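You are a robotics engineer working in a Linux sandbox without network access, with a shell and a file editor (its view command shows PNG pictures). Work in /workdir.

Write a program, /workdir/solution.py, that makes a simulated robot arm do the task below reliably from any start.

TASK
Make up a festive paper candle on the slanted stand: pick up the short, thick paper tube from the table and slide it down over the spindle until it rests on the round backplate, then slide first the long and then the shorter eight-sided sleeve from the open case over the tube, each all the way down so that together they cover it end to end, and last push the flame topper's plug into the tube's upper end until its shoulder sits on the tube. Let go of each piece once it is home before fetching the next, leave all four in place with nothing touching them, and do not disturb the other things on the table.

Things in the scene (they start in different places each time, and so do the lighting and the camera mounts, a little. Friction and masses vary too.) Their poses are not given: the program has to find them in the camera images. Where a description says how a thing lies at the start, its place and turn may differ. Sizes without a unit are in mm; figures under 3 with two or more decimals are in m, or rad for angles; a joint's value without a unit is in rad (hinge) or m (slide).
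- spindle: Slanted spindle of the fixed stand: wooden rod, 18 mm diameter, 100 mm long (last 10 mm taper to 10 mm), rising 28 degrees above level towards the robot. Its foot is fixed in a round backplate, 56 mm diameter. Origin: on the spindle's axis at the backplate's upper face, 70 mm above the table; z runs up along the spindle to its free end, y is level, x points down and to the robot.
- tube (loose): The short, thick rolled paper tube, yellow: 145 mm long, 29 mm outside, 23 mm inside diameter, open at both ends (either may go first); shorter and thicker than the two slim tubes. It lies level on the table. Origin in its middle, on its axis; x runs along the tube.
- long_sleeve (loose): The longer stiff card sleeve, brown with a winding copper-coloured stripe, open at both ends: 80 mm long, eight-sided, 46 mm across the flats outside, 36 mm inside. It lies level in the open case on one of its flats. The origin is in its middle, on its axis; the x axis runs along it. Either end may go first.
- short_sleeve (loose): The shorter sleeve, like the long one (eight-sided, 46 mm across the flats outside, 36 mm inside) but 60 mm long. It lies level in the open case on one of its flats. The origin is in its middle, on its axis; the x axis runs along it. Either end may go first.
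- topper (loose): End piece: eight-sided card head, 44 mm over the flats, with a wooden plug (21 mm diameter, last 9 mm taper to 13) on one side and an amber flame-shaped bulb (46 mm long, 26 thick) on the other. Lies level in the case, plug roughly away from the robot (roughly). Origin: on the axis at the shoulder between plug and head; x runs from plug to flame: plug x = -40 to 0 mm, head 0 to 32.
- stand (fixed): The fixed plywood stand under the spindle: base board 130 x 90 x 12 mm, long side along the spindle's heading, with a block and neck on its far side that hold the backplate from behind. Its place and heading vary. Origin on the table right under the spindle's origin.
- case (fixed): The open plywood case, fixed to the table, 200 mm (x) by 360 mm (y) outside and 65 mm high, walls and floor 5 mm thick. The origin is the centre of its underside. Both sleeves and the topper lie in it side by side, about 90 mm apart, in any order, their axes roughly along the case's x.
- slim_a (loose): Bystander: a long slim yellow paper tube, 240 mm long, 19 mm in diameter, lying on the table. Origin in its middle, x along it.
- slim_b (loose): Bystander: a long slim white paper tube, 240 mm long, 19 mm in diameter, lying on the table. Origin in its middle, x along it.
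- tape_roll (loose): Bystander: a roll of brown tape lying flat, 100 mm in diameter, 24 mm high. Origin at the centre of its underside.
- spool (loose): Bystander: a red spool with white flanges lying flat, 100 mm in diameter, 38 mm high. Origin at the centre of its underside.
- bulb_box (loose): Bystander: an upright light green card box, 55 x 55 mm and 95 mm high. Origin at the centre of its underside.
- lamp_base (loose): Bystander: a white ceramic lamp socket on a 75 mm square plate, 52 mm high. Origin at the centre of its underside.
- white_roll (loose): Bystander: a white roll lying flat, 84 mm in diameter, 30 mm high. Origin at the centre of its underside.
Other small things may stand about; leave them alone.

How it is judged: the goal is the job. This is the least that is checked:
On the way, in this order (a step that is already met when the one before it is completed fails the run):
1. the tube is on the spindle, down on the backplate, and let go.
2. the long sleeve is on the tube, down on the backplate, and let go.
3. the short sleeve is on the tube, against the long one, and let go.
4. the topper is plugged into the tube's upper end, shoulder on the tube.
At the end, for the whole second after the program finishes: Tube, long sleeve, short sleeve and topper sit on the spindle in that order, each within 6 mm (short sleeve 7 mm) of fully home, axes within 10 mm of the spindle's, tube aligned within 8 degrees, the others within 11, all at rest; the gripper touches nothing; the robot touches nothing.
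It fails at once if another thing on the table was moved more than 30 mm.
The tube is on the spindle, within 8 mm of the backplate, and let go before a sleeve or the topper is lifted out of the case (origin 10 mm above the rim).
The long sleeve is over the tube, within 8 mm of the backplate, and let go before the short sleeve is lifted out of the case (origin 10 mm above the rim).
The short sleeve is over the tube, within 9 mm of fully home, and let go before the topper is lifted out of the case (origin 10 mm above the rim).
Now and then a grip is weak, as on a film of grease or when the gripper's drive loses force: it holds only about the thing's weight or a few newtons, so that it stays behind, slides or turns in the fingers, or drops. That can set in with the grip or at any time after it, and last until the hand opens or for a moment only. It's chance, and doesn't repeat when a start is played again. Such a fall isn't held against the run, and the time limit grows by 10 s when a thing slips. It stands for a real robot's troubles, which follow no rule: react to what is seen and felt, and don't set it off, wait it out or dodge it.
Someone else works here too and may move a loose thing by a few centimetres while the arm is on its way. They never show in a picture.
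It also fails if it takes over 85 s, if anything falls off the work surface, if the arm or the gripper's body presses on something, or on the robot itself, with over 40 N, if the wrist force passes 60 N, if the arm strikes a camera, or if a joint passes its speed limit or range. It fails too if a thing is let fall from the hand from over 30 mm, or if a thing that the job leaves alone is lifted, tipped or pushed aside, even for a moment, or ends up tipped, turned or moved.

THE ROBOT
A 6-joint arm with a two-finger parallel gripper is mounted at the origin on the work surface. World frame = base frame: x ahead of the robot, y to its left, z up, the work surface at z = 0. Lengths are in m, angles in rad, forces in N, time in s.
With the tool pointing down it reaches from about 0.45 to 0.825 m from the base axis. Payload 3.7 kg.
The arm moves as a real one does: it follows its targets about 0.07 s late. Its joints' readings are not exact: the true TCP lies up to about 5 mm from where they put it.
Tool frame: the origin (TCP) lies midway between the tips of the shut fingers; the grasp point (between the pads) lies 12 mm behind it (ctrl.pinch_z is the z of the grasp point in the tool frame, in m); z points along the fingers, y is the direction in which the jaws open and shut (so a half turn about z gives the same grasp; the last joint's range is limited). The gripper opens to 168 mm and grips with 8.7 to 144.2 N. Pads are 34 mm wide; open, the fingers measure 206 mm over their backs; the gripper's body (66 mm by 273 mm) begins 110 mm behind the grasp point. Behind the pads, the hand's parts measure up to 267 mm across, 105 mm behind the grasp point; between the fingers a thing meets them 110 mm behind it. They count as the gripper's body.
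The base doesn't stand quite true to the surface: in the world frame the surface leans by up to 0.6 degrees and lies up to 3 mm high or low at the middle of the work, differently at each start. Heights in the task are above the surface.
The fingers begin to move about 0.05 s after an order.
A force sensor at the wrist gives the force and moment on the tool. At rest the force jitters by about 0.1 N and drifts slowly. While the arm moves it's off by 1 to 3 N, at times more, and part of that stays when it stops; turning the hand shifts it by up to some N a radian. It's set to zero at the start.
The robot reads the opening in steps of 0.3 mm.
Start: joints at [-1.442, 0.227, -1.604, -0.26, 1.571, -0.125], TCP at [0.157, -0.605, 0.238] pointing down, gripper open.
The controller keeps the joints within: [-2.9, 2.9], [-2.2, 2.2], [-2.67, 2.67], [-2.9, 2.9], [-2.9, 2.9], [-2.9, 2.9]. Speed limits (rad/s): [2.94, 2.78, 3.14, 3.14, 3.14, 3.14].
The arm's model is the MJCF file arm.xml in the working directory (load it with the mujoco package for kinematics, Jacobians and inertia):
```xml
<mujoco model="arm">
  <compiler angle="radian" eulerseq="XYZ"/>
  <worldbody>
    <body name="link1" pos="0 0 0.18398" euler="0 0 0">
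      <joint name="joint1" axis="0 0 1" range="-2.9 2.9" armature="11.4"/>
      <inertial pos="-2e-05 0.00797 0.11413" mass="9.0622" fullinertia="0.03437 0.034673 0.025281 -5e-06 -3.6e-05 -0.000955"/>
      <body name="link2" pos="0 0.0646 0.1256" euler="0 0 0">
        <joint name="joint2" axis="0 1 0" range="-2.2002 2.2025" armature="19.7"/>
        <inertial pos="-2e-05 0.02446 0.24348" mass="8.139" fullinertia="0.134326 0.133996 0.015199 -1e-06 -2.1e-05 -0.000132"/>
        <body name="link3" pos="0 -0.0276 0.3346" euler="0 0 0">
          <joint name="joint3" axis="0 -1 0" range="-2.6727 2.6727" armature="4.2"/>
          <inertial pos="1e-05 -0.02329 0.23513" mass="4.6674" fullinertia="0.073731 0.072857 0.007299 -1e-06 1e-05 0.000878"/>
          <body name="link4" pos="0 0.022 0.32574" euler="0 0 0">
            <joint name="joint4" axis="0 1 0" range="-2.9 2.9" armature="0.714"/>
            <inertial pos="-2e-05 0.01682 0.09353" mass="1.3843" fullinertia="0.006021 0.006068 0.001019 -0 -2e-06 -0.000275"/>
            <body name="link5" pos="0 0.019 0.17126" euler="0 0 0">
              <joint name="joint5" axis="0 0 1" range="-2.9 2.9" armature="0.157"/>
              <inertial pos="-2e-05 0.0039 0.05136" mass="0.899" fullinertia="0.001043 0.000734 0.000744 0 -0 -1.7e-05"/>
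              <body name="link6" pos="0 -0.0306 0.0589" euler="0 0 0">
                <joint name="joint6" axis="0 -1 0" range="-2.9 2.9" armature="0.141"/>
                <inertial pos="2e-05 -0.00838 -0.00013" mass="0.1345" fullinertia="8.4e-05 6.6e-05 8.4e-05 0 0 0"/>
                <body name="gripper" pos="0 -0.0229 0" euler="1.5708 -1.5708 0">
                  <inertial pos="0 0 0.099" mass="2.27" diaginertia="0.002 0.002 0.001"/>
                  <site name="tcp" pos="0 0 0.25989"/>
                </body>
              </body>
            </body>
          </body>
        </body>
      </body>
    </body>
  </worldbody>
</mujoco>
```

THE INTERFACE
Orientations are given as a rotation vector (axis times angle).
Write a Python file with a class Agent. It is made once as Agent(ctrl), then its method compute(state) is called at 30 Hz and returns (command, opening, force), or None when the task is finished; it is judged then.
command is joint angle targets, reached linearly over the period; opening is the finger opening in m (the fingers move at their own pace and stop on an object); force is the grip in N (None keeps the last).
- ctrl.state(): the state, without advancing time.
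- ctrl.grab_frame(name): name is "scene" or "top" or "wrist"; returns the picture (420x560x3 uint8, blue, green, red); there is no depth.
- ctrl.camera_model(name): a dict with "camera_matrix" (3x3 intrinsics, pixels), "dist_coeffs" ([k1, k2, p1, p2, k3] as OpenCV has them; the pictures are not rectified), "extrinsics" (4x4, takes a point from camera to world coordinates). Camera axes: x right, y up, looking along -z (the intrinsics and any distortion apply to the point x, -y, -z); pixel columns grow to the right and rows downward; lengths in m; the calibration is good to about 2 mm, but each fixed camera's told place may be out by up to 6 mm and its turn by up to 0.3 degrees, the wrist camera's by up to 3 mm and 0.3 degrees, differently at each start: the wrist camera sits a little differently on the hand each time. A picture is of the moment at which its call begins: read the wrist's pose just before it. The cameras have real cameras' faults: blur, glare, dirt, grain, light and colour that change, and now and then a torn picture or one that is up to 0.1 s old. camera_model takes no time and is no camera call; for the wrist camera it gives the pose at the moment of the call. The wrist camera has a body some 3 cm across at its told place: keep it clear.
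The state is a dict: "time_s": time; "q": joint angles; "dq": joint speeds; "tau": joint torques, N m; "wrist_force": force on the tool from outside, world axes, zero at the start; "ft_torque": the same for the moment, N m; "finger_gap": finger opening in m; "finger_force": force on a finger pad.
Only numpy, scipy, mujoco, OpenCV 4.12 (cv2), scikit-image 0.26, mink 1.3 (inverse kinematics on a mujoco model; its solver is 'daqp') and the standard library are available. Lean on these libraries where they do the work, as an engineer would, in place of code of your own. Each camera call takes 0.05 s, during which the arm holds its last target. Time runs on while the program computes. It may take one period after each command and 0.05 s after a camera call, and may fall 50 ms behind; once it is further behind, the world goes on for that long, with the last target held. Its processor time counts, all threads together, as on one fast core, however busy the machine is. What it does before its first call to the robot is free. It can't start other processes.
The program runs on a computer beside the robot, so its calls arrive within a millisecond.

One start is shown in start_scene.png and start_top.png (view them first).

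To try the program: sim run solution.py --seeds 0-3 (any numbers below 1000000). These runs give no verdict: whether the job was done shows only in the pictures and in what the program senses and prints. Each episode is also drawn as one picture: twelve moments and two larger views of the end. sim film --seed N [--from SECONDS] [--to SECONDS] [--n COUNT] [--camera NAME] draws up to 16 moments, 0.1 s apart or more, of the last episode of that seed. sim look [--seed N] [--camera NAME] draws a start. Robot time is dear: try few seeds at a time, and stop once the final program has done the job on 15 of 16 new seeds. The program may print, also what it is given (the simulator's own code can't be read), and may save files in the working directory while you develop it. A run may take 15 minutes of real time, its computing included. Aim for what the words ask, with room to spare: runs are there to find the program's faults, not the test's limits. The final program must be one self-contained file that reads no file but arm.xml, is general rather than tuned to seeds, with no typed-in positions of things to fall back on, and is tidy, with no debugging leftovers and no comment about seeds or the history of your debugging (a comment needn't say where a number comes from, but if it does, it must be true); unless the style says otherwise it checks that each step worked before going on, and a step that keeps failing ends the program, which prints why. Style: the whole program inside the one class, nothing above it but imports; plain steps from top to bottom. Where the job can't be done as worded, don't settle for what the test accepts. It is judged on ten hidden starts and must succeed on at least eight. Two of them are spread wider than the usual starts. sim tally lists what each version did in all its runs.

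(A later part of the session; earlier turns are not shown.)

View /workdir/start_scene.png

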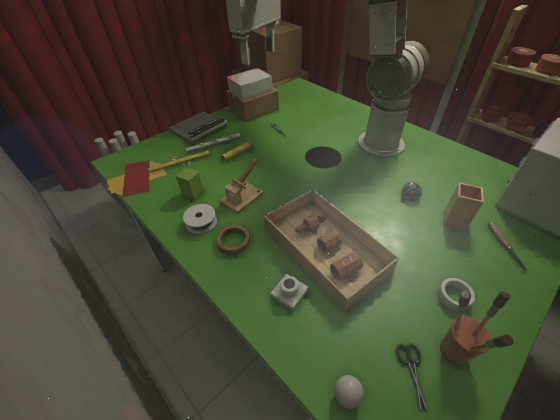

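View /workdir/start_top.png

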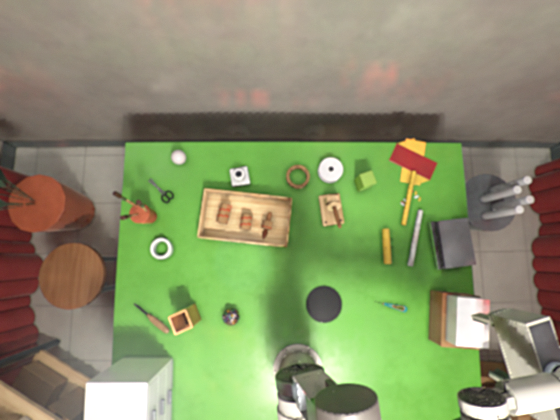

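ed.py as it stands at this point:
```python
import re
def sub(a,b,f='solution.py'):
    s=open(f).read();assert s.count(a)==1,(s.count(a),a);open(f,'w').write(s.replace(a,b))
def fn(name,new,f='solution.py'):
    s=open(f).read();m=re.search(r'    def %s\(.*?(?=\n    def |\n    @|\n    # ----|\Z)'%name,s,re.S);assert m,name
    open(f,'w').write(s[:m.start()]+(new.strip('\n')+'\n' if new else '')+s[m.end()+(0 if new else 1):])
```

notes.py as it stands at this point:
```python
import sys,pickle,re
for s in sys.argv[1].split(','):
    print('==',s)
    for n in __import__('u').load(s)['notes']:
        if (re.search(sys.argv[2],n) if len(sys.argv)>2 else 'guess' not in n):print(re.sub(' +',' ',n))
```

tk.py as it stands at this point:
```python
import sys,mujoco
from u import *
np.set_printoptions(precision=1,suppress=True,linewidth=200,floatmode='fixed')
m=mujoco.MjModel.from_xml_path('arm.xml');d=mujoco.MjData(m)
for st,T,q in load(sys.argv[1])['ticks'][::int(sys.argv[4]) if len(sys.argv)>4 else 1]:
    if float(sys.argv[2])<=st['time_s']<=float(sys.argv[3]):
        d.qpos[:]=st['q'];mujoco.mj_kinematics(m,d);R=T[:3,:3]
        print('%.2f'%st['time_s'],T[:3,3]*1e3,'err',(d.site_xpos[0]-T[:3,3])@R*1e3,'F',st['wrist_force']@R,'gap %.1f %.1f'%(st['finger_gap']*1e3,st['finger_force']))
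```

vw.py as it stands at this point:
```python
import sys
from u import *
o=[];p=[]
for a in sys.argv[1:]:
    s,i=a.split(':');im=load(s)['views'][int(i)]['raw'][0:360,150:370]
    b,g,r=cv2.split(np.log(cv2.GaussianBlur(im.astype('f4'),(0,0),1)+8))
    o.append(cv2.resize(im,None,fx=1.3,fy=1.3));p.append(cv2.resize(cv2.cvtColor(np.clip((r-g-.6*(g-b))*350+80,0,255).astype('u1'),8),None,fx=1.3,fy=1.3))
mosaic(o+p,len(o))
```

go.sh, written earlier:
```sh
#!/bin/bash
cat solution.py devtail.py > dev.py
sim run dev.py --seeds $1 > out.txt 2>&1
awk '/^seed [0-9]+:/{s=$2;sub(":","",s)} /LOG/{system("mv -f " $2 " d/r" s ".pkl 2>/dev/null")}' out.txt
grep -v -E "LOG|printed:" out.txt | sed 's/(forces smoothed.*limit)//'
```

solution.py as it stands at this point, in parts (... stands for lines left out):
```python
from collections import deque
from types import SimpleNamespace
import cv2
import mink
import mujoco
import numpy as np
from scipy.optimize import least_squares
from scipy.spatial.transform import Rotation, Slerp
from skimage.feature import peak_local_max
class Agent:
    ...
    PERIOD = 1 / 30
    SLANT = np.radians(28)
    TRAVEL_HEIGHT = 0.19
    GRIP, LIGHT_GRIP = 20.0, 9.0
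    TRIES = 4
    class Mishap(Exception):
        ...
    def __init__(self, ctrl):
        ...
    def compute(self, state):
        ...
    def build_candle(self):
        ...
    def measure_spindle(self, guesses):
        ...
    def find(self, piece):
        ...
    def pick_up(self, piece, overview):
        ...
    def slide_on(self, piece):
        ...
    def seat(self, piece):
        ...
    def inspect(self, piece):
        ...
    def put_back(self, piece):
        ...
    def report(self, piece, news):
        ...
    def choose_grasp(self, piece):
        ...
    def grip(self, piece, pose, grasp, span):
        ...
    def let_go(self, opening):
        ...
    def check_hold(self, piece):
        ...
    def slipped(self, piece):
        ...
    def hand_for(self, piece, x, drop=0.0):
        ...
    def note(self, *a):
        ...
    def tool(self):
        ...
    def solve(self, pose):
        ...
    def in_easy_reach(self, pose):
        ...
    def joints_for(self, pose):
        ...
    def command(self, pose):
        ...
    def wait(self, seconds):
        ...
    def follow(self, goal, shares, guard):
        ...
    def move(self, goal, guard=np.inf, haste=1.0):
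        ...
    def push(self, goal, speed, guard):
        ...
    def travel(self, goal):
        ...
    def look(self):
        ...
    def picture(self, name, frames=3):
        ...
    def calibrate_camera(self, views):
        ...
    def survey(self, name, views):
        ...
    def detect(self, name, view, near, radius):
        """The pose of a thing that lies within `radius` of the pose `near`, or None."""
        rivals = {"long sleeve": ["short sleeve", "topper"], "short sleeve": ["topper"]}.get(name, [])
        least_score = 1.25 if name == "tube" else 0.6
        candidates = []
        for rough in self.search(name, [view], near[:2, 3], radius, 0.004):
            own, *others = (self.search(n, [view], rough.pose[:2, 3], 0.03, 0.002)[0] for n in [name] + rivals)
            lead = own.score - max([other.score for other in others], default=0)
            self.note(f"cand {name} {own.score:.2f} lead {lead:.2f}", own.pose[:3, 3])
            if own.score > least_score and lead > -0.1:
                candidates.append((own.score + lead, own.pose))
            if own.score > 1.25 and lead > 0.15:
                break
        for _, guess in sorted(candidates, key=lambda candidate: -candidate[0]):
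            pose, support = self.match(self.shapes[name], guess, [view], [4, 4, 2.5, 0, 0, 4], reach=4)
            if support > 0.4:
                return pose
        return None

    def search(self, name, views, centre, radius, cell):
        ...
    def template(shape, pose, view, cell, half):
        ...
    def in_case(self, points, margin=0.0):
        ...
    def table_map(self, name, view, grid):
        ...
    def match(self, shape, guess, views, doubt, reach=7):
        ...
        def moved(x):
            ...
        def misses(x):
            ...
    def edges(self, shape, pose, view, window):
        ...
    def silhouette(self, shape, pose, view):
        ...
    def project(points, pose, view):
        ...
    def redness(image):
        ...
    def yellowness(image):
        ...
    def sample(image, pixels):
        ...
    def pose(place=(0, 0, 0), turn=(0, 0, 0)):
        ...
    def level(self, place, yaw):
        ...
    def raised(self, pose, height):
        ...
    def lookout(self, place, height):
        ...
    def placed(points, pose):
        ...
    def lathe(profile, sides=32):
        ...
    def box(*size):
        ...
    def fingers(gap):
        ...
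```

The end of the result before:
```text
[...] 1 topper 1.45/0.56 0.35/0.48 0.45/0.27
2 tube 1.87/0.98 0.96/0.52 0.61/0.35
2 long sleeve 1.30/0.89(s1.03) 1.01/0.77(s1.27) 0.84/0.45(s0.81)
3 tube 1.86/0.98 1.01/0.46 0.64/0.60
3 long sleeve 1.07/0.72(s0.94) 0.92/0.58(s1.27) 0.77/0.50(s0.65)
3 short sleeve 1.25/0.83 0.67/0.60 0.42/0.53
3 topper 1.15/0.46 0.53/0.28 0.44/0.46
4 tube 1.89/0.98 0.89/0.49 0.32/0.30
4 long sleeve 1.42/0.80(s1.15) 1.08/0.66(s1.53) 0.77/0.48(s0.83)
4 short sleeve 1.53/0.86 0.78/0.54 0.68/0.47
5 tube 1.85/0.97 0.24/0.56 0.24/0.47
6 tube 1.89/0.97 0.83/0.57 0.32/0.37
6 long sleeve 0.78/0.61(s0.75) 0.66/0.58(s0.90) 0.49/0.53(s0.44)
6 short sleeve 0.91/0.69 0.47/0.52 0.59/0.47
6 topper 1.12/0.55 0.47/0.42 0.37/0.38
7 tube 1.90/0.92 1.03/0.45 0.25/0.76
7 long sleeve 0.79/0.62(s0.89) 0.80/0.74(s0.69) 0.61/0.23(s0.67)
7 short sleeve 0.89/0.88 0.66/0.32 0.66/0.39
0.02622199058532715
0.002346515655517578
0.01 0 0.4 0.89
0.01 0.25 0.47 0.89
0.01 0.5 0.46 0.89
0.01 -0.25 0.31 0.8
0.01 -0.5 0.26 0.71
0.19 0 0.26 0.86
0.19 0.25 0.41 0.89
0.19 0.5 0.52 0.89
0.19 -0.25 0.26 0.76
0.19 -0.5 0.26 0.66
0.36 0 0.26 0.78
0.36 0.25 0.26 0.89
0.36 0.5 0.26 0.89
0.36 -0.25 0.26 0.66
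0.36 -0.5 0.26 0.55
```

```bash
cd /workdir; python - <<'E'
from ed import *
sub('''            if support > 0.4:
                return pose''','''            if support > 0.3:
                return pose''')
E
time ./go.sh 2-9; python notes.py 2,3,4,5,6,7,8,9 'slip|home|seen|again|fit \? v\[[0-9]+\]' | sed 's/ at .*//;s/\] \[.*/]/' | tr '\n' '|' | sed 's/==/\n\n==/g'
```

```text
seed 2: ran (54.13 s, 2.98 s of it while the program computed)
  peaks : {'wrist_N': 23.26, 'joint_speed': 0.54}; upsets: ['tube was moved 19 mm at 7.4 s']
    18.4 s: the tube is home.
    29.9 s: the long sleeve is home.
    41.2 s: the short sleeve is home.
    52.7 s: the topper is home.
seed 3: ran (63.95 s, 2.1 s of it while the program computed)
  peaks : {'wrist_N': 4.3, 'joint_speed': 0.53}; upsets: ['tube was moved 25 mm at 2.1 s']
    16.0 s: the tube slipped in the fingers.
    30.3 s: the tube slipped in the fingers.
    44.6 s: the tube slipped in the fingers.
    58.9 s: the tube slipped in the fingers.
    Stopped: 4 tries at the tube failed.
seed 4: ran (53.69 s, 2.64 s of it while the program computed)
  peaks : {'wrist_N': 18.55, 'joint_speed': 0.62}
    18.1 s: the tube is home.
    29.6 s: the long sleeve is home.
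    40.8 s: the short sleeve is home.
    52.2 s: the topper is home.
seed 5: ran (64.0 s, 3.85 s of it while the program computed)
  peaks : {'wrist_N': 30.88, 'joint_speed': 0.57}
    18.8 s: the tube is home.
    30.8 s: the long sleeve is home.
    44.9 s: the short sleeve is home.
    58.8 s: the topper is 4 mm short of home.
    62.5 s: the topper is home.
seed 6: ran (55.1 s, 3.95 s of it while the program computed)
  peaks : {'wrist_N': 20.28, 'joint_speed': 0.6}
    18.4 s: the tube is home.
    30.5 s: the long sleeve is home.
    42.3 s: the short sleeve is home.
    53.6 s: the topper is home.
seed 7: ran (62.28 s, 3.97 s of it while the program computed)
  peaks : {'wrist_N': 19.61, 'joint_speed': 0.55}
    18.4 s: the tube is home.
    30.8 s: the long sleeve is home.
    43.0 s: the short sleeve is home.
    57.1 s: the topper is 4 mm short of home.
    60.8 s: the topper is home.
seed 8: ran (61.94 s, 2.91 s of it while the program computed)
  peaks : {'wrist_N': 16.25, 'joint_speed': 0.57}; upsets: ['tube was moved 16 mm at 7.4 s']
    12.6 s: the tube fell out of the fingers.
    25.0 s: the tube is home.
    36.8 s: the long sleeve is home.
    48.4 s: the short sleeve is home.
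    60.5 s: the topper is home.
seed 9: ran (54.38 s, 2.7 s of it while the program computed)
  peaks : {'wrist_N': 20.98, 'joint_speed': 0.58}; upsets: ['tube was moved 22 mm at 7.3 s']
    18.4 s: the tube is home.
    30.3 s: the long sleeve is home.
    41.6 s: the short sleeve is home.
    52.9 s: the topper is home.
seed 2 drawn, picture: /workdir/pics/film_37_2.png
seed 3 drawn, picture: /workdir/pics/film_37_3.png
seed 4 drawn, picture: /workdir/pics/film_37_4.png
seed 5 drawn, picture: /workdir/pics/film_37_5.png
seed 6 drawn, picture: /workdir/pics/film_37_6.png
seed 7 drawn, picture: /workdir/pics/film_37_7.png
seed 8 drawn, picture: /workdir/pics/film_37_8.png
seed 9 drawn, picture: /workdir/pics/film_37_9.png
8 run


== 2| 9.9 again 1.37 1.37| 12.5 slip tube 0 0.95| 13.7 slip tube 1 0.91| 15.5 slip tube 1 0.94| 16.8 home True 0.8| 18.4 fit ? v[11] sup 0.97 [0.1 0.5 0.3]| 18.4 seen short -0.1| 21.5 again 1.35 1.35| 24.1 slip long sleeve 0 0.97| 25.2 slip long sleeve 0 0.92| 26.9 slip long sleeve 0 0.93| 28.4 home True 0.6| 29.9 fit ? v[18] sup 0.95 [0. 0.9 0. ]| 29.9 seen short -0.0| 33.0 again 1.35 1.36| 35.6 slip short sleeve -2 0.96| 36.8 slip short sleeve -2 0.90| 38.6 slip short sleeve -2 0.89| 39.7 home True 1.1| 41.2 fit ? v[25] sup 0.95 [-0.1 0.8 0.6]| 41.2 seen short 0.1| 44.5 again 1.43 1.43| 47.4 slip topper 0 0.72| 48.5 slip topper 0 0.79| 50.2 slip topper 0 0.80| 51.2 home True 0.8| 52.7 fit ? v[32] sup 0.85 [-2.5 0.7 0.8]| 52.7 seen short 2.5|

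== 3| 9.6 again 1.42 1.42| 12.2 slip tube 0 0.98| 13.5 slip tube 1 0.98| 15.2 slip tube 5 0.92| 15.3 slip tube 5 0.91| 15.4 slip tube 5 0.91| 24.0 again 1.42 1.42| 26.5 slip tube 0 0.98| 27.8 slip tube 1 0.98| 29.5 slip tube 5 0.91| 29.6 slip tube 5 0.91| 29.7 slip tube 5 0.91| 38.2 again 1.42 1.42| 40.8 slip tube 0 0.98| 42.0 slip tube 1 0.98| 43.8 slip tube 5 0.91| 43.9 slip tube 5 0.91| 44.0 slip tube 5 0.91| 52.6 again 1.43 1.43| 55.1 slip tube 0 0.98| 56.4 slip tube 1 0.98| 58.1 slip tube 5 0.92| 58.2 slip tube 5 0.91| 58.3 slip tube 5 0.91|

== 4| 9.7 again 1.41 1.41| 12.3 slip tube 1 0.97| 13.6 slip tube -1 0.83| 15.3 slip tube 0 0.92| 16.6 home True 1.5| 18.1 fit ? v[11] sup 0.97 [-0.8 0.3 -0. ]| 18.1 seen short 0.8| 21.2 again 1.52 1.52| 23.8 slip long sleeve 0 0.93| 25.0 slip long sleeve 0 0.90| 26.8 slip long sleeve 0 0.90| 28.1 home True 1.7| 29.6 fit ? v[18] sup 0.95 [-0.9 0.4 0. ]| 29.6 seen short 0.9| 32.8 again 1.50 1.50| 35.4 slip short sleeve 0 0.96| 36.4 slip short sleeve 0 0.91| 38.2 slip short sleeve 0 0.93| 39.4 home True 1.0| 40.8 fit ? v[25] sup 0.95 [-0.7 0.4 0. ]| 40.8 seen short 0.7| 44.0 again 1.51 1.51| 46.8 slip topper 0 0.97| 48.1 slip topper 0 0.82| 49.9 slip topper 0 0.84| 50.8 home True 2.2| 52.2 fit ? v[32] sup 0.90 [-2.9 0.7 1.6]| 52.2 seen short 2.9|

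== 5| 10.3 again 1.38 1.38| 13.0 slip tube 1 0.93| 14.1 slip tube 2 0.80| 15.9 slip tube 2 0.84| 17.2 home True 1.0| 18.8 fit ? v[11] sup 0.97 [-0.7 0. 1.4]| 18.8 seen short 0.7| 22.4 again 0.96 0.97| 25.0 slip long sleeve 0 0.95| 26.1 slip long sleeve 0 0.97| 27.9 slip long sleeve 0 0.95| 29.3 home True 1.0| 30.8 fit ? v[18] sup 0.93 [-0.8 1.2 0.7]| 30.8 seen short 0.8| 34.2 again 1.24 1.23| 36.9 slip short sleeve 0 0.95| 38.0 slip short sleeve 0 0.96| 39.1 slip short sleeve 0 0.95| 40.4 slip short sleeve 0 0.95| 42.3 slip short sleeve 0 0.94| 43.4 home True 1.8| 44.9 fit ? v[27] sup 0.95 [-0.7 0.1 0.2]| 44.9 seen short 0.7| 48.3 again 1.23 1.23| 51.1 slip topper 0 0.92| 52.4 slip topper 0 0.88| 53.5 slip topper 0 0.88| 54.6 slip topper 1 0.87| 56.5 slip topper 1 0.88| 57.4 home True 2.9| 58.8 fit ? v[36] sup 0.54 [-1. 0.2 -1.7]| 58.8 fit ? v[36] sup 0.82 [ 2.7 -0. 1.3]| 58.8 seen short 4.3| 61.1 home True 3.2| 62.5 fit ? v[38] sup 0.88 [-2.8 0.2 0.5]| 62.5 seen short 2.8|

== 6| 10.0 again 1.46 1.46| 12.6 slip tube 0 0.93| 13.8 slip tube 0 0.77| 15.6 slip tube 1 0.80| 16.9 home True 0.7| 18.4 fit ? v[11] sup 0.97 [-0.8 -0.3 0. ]| 18.4 seen short 0.8| 22.1 again 0.74 0.74| 24.7 slip long sleeve 0 0.89| 25.9 slip long sleeve 0 0.74| 27.6 slip long sleeve 0 0.73| 29.0 home True 1.7| 30.5 fit ? v[18] sup 0.92 [-0.8 0.3 -0. ]| 30.5 seen short 0.8| 34.0 again 0.84 0.84| 36.6 slip short sleeve 0 0.89| 37.9 slip short sleeve 0 0.76| 39.7 slip short sleeve 0 0.75| 40.8 home True 1.4| 42.3 fit ? v[25] sup 0.95 [-0.9 0. -0. ]| 42.3 seen short 0.9| 45.7 again 1.12 1.12| 48.5 slip topper 0 0.64| 49.5 slip topper 0 0.59| 51.3 slip topper 0 0.54| 52.2 home True 2.2| 53.6 fit ? v[32] sup 0.91 [-2.9 0.1 0.7]| 53.6 seen short 2.9|

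== 7| 9.9 again 1.43 1.43| 12.6 slip tube 0 0.99| 13.8 slip tube 0 0.98| 15.6 slip tube 3 0.94| 16.8 home True 1.4| 18.4 fit ? v[11] sup 0.97 [-0.7 -0.8 0. ]| 18.4 seen short 0.7| 22.3 again 0.71 0.73| 24.9 slip long sleeve 0 0.98| 26.2 slip long sleeve 0 0.97| 28.0 slip long sleeve 0 0.98| 29.3 home True 1.2| 30.8 fit ? v[18] sup 0.95 [-0.8 -0.5 -0.1]| 30.8 seen short 0.8| 34.6 again 0.70 0.70| 37.2 slip short sleeve 0 0.98| 38.7 slip short sleeve 0 0.98| 40.5 slip short sleeve 0 0.98| 41.6 home True 2.1| 43.0 fit ? v[25] sup 0.95 [-0.9 0.3 -0. ]| 43.0 seen short 0.9| 46.5 again 0.95 0.95| 49.3 slip topper -1 0.81| 50.7 slip topper -1 0.79| 51.8 slip topper -1 0.78| 52.9 slip topper 0 0.77| 54.8 slip topper 1 0.74| 55.6 home True 3.2| 57.1 fit ? v[34] sup 0.56 [-0.5 -0.8 -1. ]| 57.1 fit ? v[34] sup 0.90 [ 3.4 -1.1 0.7]| 57.1 seen short 3.6| 59.4 home True 3.3| 60.8 fit ? v[36] sup 0.89 [-3. -0.5 0.3]| 60.8 seen short 3.0|

== 8| 10.6 again 1.43 1.43| 16.8 again 1.44 1.44| 19.4 slip tube 1 0.92| 20.4 slip tube 3 0.79| 22.2 slip tube 2 0.88| 23.5 home True 1.3| 25.0 fit ? v[14] sup 0.97 [-0.4 -0.6 0.1]| 25.0 seen short 0.4| 28.3 again 1.44 1.44| 30.9 slip long sleeve 0 0.98| 32.1 slip long sleeve 0 0.95| 33.9 slip long sleeve 0 0.96| 35.3 home True 1.1| 36.8 fit ? v[21] sup 0.95 [-0.5 -0.2 -0. ]| 36.8 seen short 0.5| 40.0 again 1.52 1.52| 42.6 slip short sleeve 0 0.96| 44.1 slip short sleeve 0 0.96| 45.9 slip short sleeve 0 0.96| 47.0 home True 1.8| 48.4 fit ? v[28] sup 0.95 [-0.3 0.2 -0. ]| 48.4 seen short 0.3| 51.7 again 1.48 1.48| 54.5 slip topper -1 0.81| 55.8 slip topper -1 0.82| 57.6 slip topper -2 0.83| 59.0 home True -3.8| 60.5 fit ? v[35] sup 0.90 [-2.4 -1. 1. ]| 60.5 seen short 2.4|

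== 9| 10.1 again 1.47 1.47| 12.7 slip tube 1 0.96| 13.7 slip tube 1 0.93| 15.5 slip tube 2 0.93| 16.8 home True 0.7| 18.4 fit ? v[11] sup 0.97 [-0.3 -0.2 0.3]| 18.4 seen short 0.3| 21.7 again 1.45 1.45| 24.3 slip long sleeve 0 0.94| 25.7 slip long sleeve 0 0.96| 27.4 slip long sleeve 0 0.95| 28.8 home True 1.4| 30.3 fit ? v[18] sup 0.95 [-0.4 0.2 0.1]| 30.3 seen short 0.4| 33.4 again 1.48 1.48| 36.0 slip short sleeve 0 0.90| 37.2 slip short sleeve 0 0.89| 39.0 slip short sleeve 0 0.92| 40.1 home True 1.3| 41.6 fit ? v[25] sup 0.95 [-0.5 -0. 0.1]| 41.6 seen short 0.5| 44.8 again 1.48 1.47| 47.6 slip topper 0 0.75| 48.7 slip topper 0 0.83| 50.5 slip topper 0 0.84| 51.5 home True 1.1| 52.9 fit ? v[32] sup 0.92 [-2.6 0.1 0.4]| 52.9 seen short 2.6|

real	4m21.119s
user	0m0.065s
sys	0m0.046s
```

```bash
cd /workdir; python notes.py 2,4,5,6,7,8,9 'fit (spindle|tube|long|short|topper).*v\[[0-9]+, |fit case' | sed 's/\] \[.*at/] at/' ; python tk.py 7 51.2 54.8 3; python vw.py 5:22 5:23 5:24 5:32 5:33 7:30; cp m.png m2.png; python vw.py 5:36 7:34 7:36 2:32 3:8 3:10
```

View /workdir/m.png

View /workdir/m2.png

```text
== 2
 5.9 fit spindle v[3, 4] sup 0.88 [ 1.2 -0.7 -3.2] at [641.5 -71.9 68.5]
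 9.9 fit tube v[5, 6] sup 0.81 [-0.3 0.4 2. ] at [ 475.9 -337.9 9.8]
 19.9 fit case v[12] sup 0.97 [-11.6 10.9 3.1] at [457.3 174.4 29.4]
 21.5 fit long sleeve v[12, 13] sup 0.92 [ 0.3 -0.6 0.6] at [457.3 175.7 23.8]
 31.4 fit case v[19] sup 0.98 [-0.1 -0.1 0.3] at [457.2 174.5 29.1]
 33.0 fit short sleeve v[19, 20] sup 0.95 [ 0.3 -0.3 1.5] at [494.6 263.5 23.6]
 42.7 fit case v[26] sup 0.98 [ 0.1 0. -0. ] at [457.3 174.5 29.1]
 44.5 fit topper v[26, 27] sup 0.63 [ 0.2 -0.8 -0.3] at [427.6 89.6 23.8]
== 4
 5.9 fit spindle v[3, 4] sup 0.79 [-1.9 0.5 -4.7] at [615. 30.5 73. ]
 9.7 fit tube v[5, 6] sup 0.99 [0.1 0.5 0.4] at [ 665.4 -186.8 16.1]
 19.7 fit case v[12] sup 0.95 [-5.1 7.8 0.3] at [504.9 352.2 32.2]
 21.2 fit long sleeve v[12, 13] sup 0.90 [ 0.4 -0.4 2. ] at [504.5 354.6 26.2]
 31.2 fit case v[19] sup 0.97 [ 0. -0.1 -0. ] at [504.9 352.3 32.2]
 32.8 fit short sleeve v[19, 20] sup 0.91 [ 0.4 -0.5 0.6] at [517.5 262.1 27.5]
 42.4 fit case v[26] sup 0.97 [-0. 0.1 0.1] at [504.9 352.2 32.1]
 44.0 fit topper v[26, 27] sup 0.62 [ 0.4 -1.1 3.2] at [520.3 445.2 25.3]
== 5
 6.0 fit spindle v[3, 4] sup 0.72 [-2.6 -0.4 -2.2] at [681.1 -9.9 68.3]
 10.3 fit tube v[5, 6] sup 0.99 [-0.2 0.4 1. ] at [ 442.4 -219. 10. ]
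 20.3 fit case v[12] sup 0.99 [-8.3 5.7 2.2] at [541.7 274.3 30.3]
 22.4 fit long sleeve v[12, 13] sup 0.80 [ 0.8 -1.1 -0.5] at [532.1 186.1 24.6]
 32.3 fit case v[19] sup 0.99 [-0.1 0.1 0.3] at [541.6 274.2 30. ]
 34.2 fit short sleeve v[19, 20] sup 0.80 [ 0.3 -0.3 2. ] at [540.7 277.2 22.8]
 46.4 fit case v[28] sup 0.98 [-0. -0.1 -0.1] at [541.6 274.3 30.1]
 48.3 fit topper v[28, 29] sup 0.74 [ 0.1 -0.2 2. ] at [537.7 368.2 22.2]
== 6
 5.9 fit spindle v[3, 4] sup 0.89 [ 0.8 -1.1 -2.8] at [633.1 18.9 72.2]
 10.0 fit tube v[5, 6] sup 0.95 [ 0.6 0.7 -0.9] at [ 580. -249.3 16.3]
 20.0 fit case v[12] sup 0.95 [-0.3 3. 0.2] at [541.4 293. 32.3]
 22.1 fit long sleeve v[12, 13] sup 0.71 [ 0.2 -0.2 0.7] at [526.9 297.7 28.1]
 32.0 fit case v[19] sup 0.96 [ 0. 0. -0.1] at [541.4 293. 32.4]
 34.0 fit short sleeve v[19, 20] sup 0.66 [ 0.3 -0.4 2.1] at [560.5 380.9 27.4]
 43.8 fit case v[26] sup 0.97 [-0.1 -0. 0.2] at [541.3 293. 32.2]
 45.7 fit topper v[26, 27] sup 0.54 [ 0.6 -0.1 0.1] at [524.9 202.4 28.9]
== 7
 5.7 fit spindle v[3, 4] sup 0.85 [ 0.9 0.1 -2.3] at [565.2 -59.5 69.8]
 9.9 fit tube v[5, 6] sup 0.98 [0.4 0.3 0.7] at [ 538.3 -347.3 12.5]
 20.1 fit case v[12] sup 0.69 [-8.2 8.3 -1.9] at [488.8 389.6 34.4]
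 22.3 fit long sleeve v[12, 13] sup 0.90 [ 0. -0.2 0.4] at [527. 299.1 28.7]
 32.6 fit case v[19] sup 0.98 [-0.1 6.6 1. ] at [490.5 383.1 33.4]
 34.6 fit short sleeve v[19, 20] sup 0.90 [ 0.4 -0.3 0.9] at [495.2 480.3 27.7]
 44.7 fit case v[26] sup 0.98 [ 0.1 -0.1 -0. ] at [490.5 383.3 33.4]
 46.5 fit topper v[26, 27] sup 0.59 [ 0.5 -0.1 0.7] at [469. 373.9 25.4]
== 8
 5.7 fit spindle v[3, 4] sup 0.66 [ 0.8 0.4 -2.4] at [ 613.4 -132.5 69.6]
 10.6 fit tube v[5, 6] sup 0.99 [-0.2 0.4 1.2] at [ 399.5 -290.2 13.3]
 16.8 fit tube v[8, 9] sup 0.99 [-0.2 0.3 1.3] at [ 399.3 -289.7 12.9]
 26.7 fit case v[15] sup 0.79 [7.4 5.7 2.7] at [518. 227.1 29.8]
 28.3 fit long sleeve v[15, 16] sup 0.94 [ 0.7 -0.8 -1.2] at [511. 136.5 27.1]
 38.4 fit case v[22] sup 0.82 [-0. 0.1 -0.1] at [517.9 227. 29.9]
 40.0 fit short sleeve v[22, 23] sup 0.96 [ 0.4 -0.6 2.5] at [527.9 319.7 22.9]
 50.1 fit case v[29] sup 0.85 [ 0.1 0. -0.1] at [518. 227. 30.]
 51.7 fit topper v[29, 30] sup 0.66 [ 0.4 -0.6 2.9] at [492.2 223.6 23. ]
== 9
 5.9 fit spindle v[3, 4] sup 0.95 [ 0.1 -1.6 -1.9] at [663. -2.4 68.9]
 10.1 fit tube v[5, 6] sup 0.99 [-0. 0.3 -1.4] at [ 574.2 -227.2 15.3]
 20.0 fit case v[12] sup 0.54 [ -9.5 3. -11.2] at [564.9 316.1 43.7]
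 21.7 fit long sleeve v[12, 13] sup 0.79 [-0.3 -0.7 2.4] at [564.8 402.2 22. ]
 31.9 fit case v[19] sup 0.99 [-6.7 7.1 14.3] at [559. 308.3 29.4]
 33.4 fit short sleeve v[19, 20] sup 0.76 [-0.1 -0.6 2.4] at [543.1 309.5 23.1]
 43.2 fit case v[26] sup 0.94 [-0. 0. 0.4] at [558.9 308.3 29. ]
 44.8 fit topper v[26, 27] sup 0.68 [ 0.3 -0.4 0.4] at [537.7 213.7 24.6]
51.22 [375.4 -29.5 153.7] err [-1.7 -1.5 -3.2] F [-0.8  0.0  3.3] gap 43.8 20.0
51.32 [375.4 -29.5 153.6] err [-1.0 -1.3  1.2] F [-0.5 -0.8  2.6] gap 43.8 20.0
51.42 [376.6 -29.7 152.9] err [-1.7 -0.7  0.4] F [-0.5 -0.5  1.3] gap 43.8 20.0
51.52 [378.5 -30.0 151.9] err [-2.3 -0.4 -0.5] F [-0.8 -0.4  1.1] gap 43.8 20.0
51.62 [380.4 -30.3 150.9] err [-2.1 -0.1 -0.6] F [-0.8 -0.6  0.9] gap 43.8 20.0
51.72 [381.6 -30.4 150.3] err [-1.6  0.0 -0.0] F [-8.6 -0.7 -0.8] gap 43.8 20.0
51.87 [380.6 -30.3 150.8] err [1.2 0.2 0.3] F [-0.5 -0.5  1.9] gap 43.8 20.0
51.97 [377.4 -29.8 152.6] err [ 4.5  0.2 -0.8] F [ 0.4 -0.4  0.8] gap 43.8 20.0
52.07 [375.5 -29.5 153.6] err [ 3.0  0.1 -0.9] F [-0.8 -0.5  0.9] gap 43.8 20.0
52.17 [375.5 -29.5 153.9] err [ 0.4 -0.0 -0.6] F [-1.2 -0.6  1.2] gap 43.8 20.0
52.27 [376.4 -29.6 155.5] err [-0.1 -0.1  1.5] F [-0.4 -0.5  1.4] gap 43.8 20.0
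52.37 [377.0 -29.7 156.7] err [-0.5 -0.1  1.8] F [-0.7 -0.1  1.3] gap 43.8 20.0
52.47 [377.0 -29.7 156.7] err [ 0.1  0.1 -0.1] F [-0.4 -0.2  0.4] gap 43.8 20.0
52.57 [378.3 -29.9 156.0] err [-1.3  0.1 -0.1] F [-0.8 -0.4  0.9] gap 43.8 20.0
52.67 [380.1 -30.2 155.0] err [-2.7  0.1  0.5] F [-0.6 -0.5  1.3] gap 43.8 20.0
52.77 [382.0 -30.5 154.0] err [-2.4  0.3  0.5] F [-0.2 -0.4  1.4] gap 43.8 20.0
52.87 [383.2 -30.7 153.3] err [-1.9  0.4  0.7] F [-20.1  -0.4  -1.2] gap 43.8 20.0
53.02 [382.2 -30.6 153.9] err [-0.1  0.4  1.5] F [-18.0   0.2  -1.4] gap 43.8 20.0
53.12 [379.0 -30.0 155.6] err [3.4 0.4 0.6] F [-4.2 -0.4  2.0] gap 43.8 20.0
53.22 [377.1 -29.7 156.7] err [ 3.3  0.2 -0.4] F [-0.1 -0.6  1.0] gap 43.8 20.0
53.32 [376.9 -29.7 156.3] err [ 0.6 -0.0 -0.8] F [-1.3 -0.2  1.1] gap 43.8 20.0
53.42 [375.4 -29.5 153.6] err [ 0.1 -0.1 -3.3] F [-0.4 -0.7  0.2] gap 43.8 20.0
53.52 [374.0 -29.2 150.9] err [ 0.1 -0.1 -3.3] F [-0.4 -1.0  0.4] gap 43.8 20.0
53.62 [373.8 -29.2 150.5] err [-0.4 -0.2  0.4] F [-0.7 -0.3  1.7] gap 43.8 20.0
53.72 [374.4 -29.3 150.2] err [-1.1 -0.1  0.9] F [-0.6 -0.4  0.7] gap 43.8 20.0
53.82 [376.2 -29.6 149.2] err [-2.6 -0.1  0.6] F [-1.0 -0.4  0.9] gap 43.8 20.0
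53.92 [378.1 -29.9 148.2] err [-2.4  0.2  0.1] F [-0.4 -0.5  0.6] gap 43.8 20.0
54.02 [380.0 -30.2 147.2] err [-2.2  0.3  0.0] F [-0.4 -0.7  0.7] gap 43.8 20.0
54.12 [381.8 -30.5 146.2] err [-2.1  0.4  0.2] F [-0.5 -0.3  1.0] gap 43.8 20.0
54.22 [383.7 -30.8 145.2] err [-2.1  0.3  0.2] F [-0.4 -0.7  1.1] gap 43.8 20.0
54.32 [385.5 -31.1 144.2] err [-2.1  0.2  0.1] F [-0.5 -0.4  1.2] gap 43.8 20.0
54.42 [387.4 -31.4 143.1] err [-2.2  0.1  0.2] F [-0.9 -0.9  1.8] gap 43.8 20.0
54.52 [389.2 -31.6 142.1] err [-2.1  0.0  0.1] F [-0.6 -0.5  1.8] gap 43.8 20.0
54.62 [391.1 -31.9 141.1] err [-2.1  0.0  0.1] F [-0.8 -0.5  1.7] gap 43.8 20.0
54.72 [392.9 -32.2 140.1] err [-2.1 -0.0  0.0] F [-0.6 -0.3  1.9] gap 43.8 20.0
```

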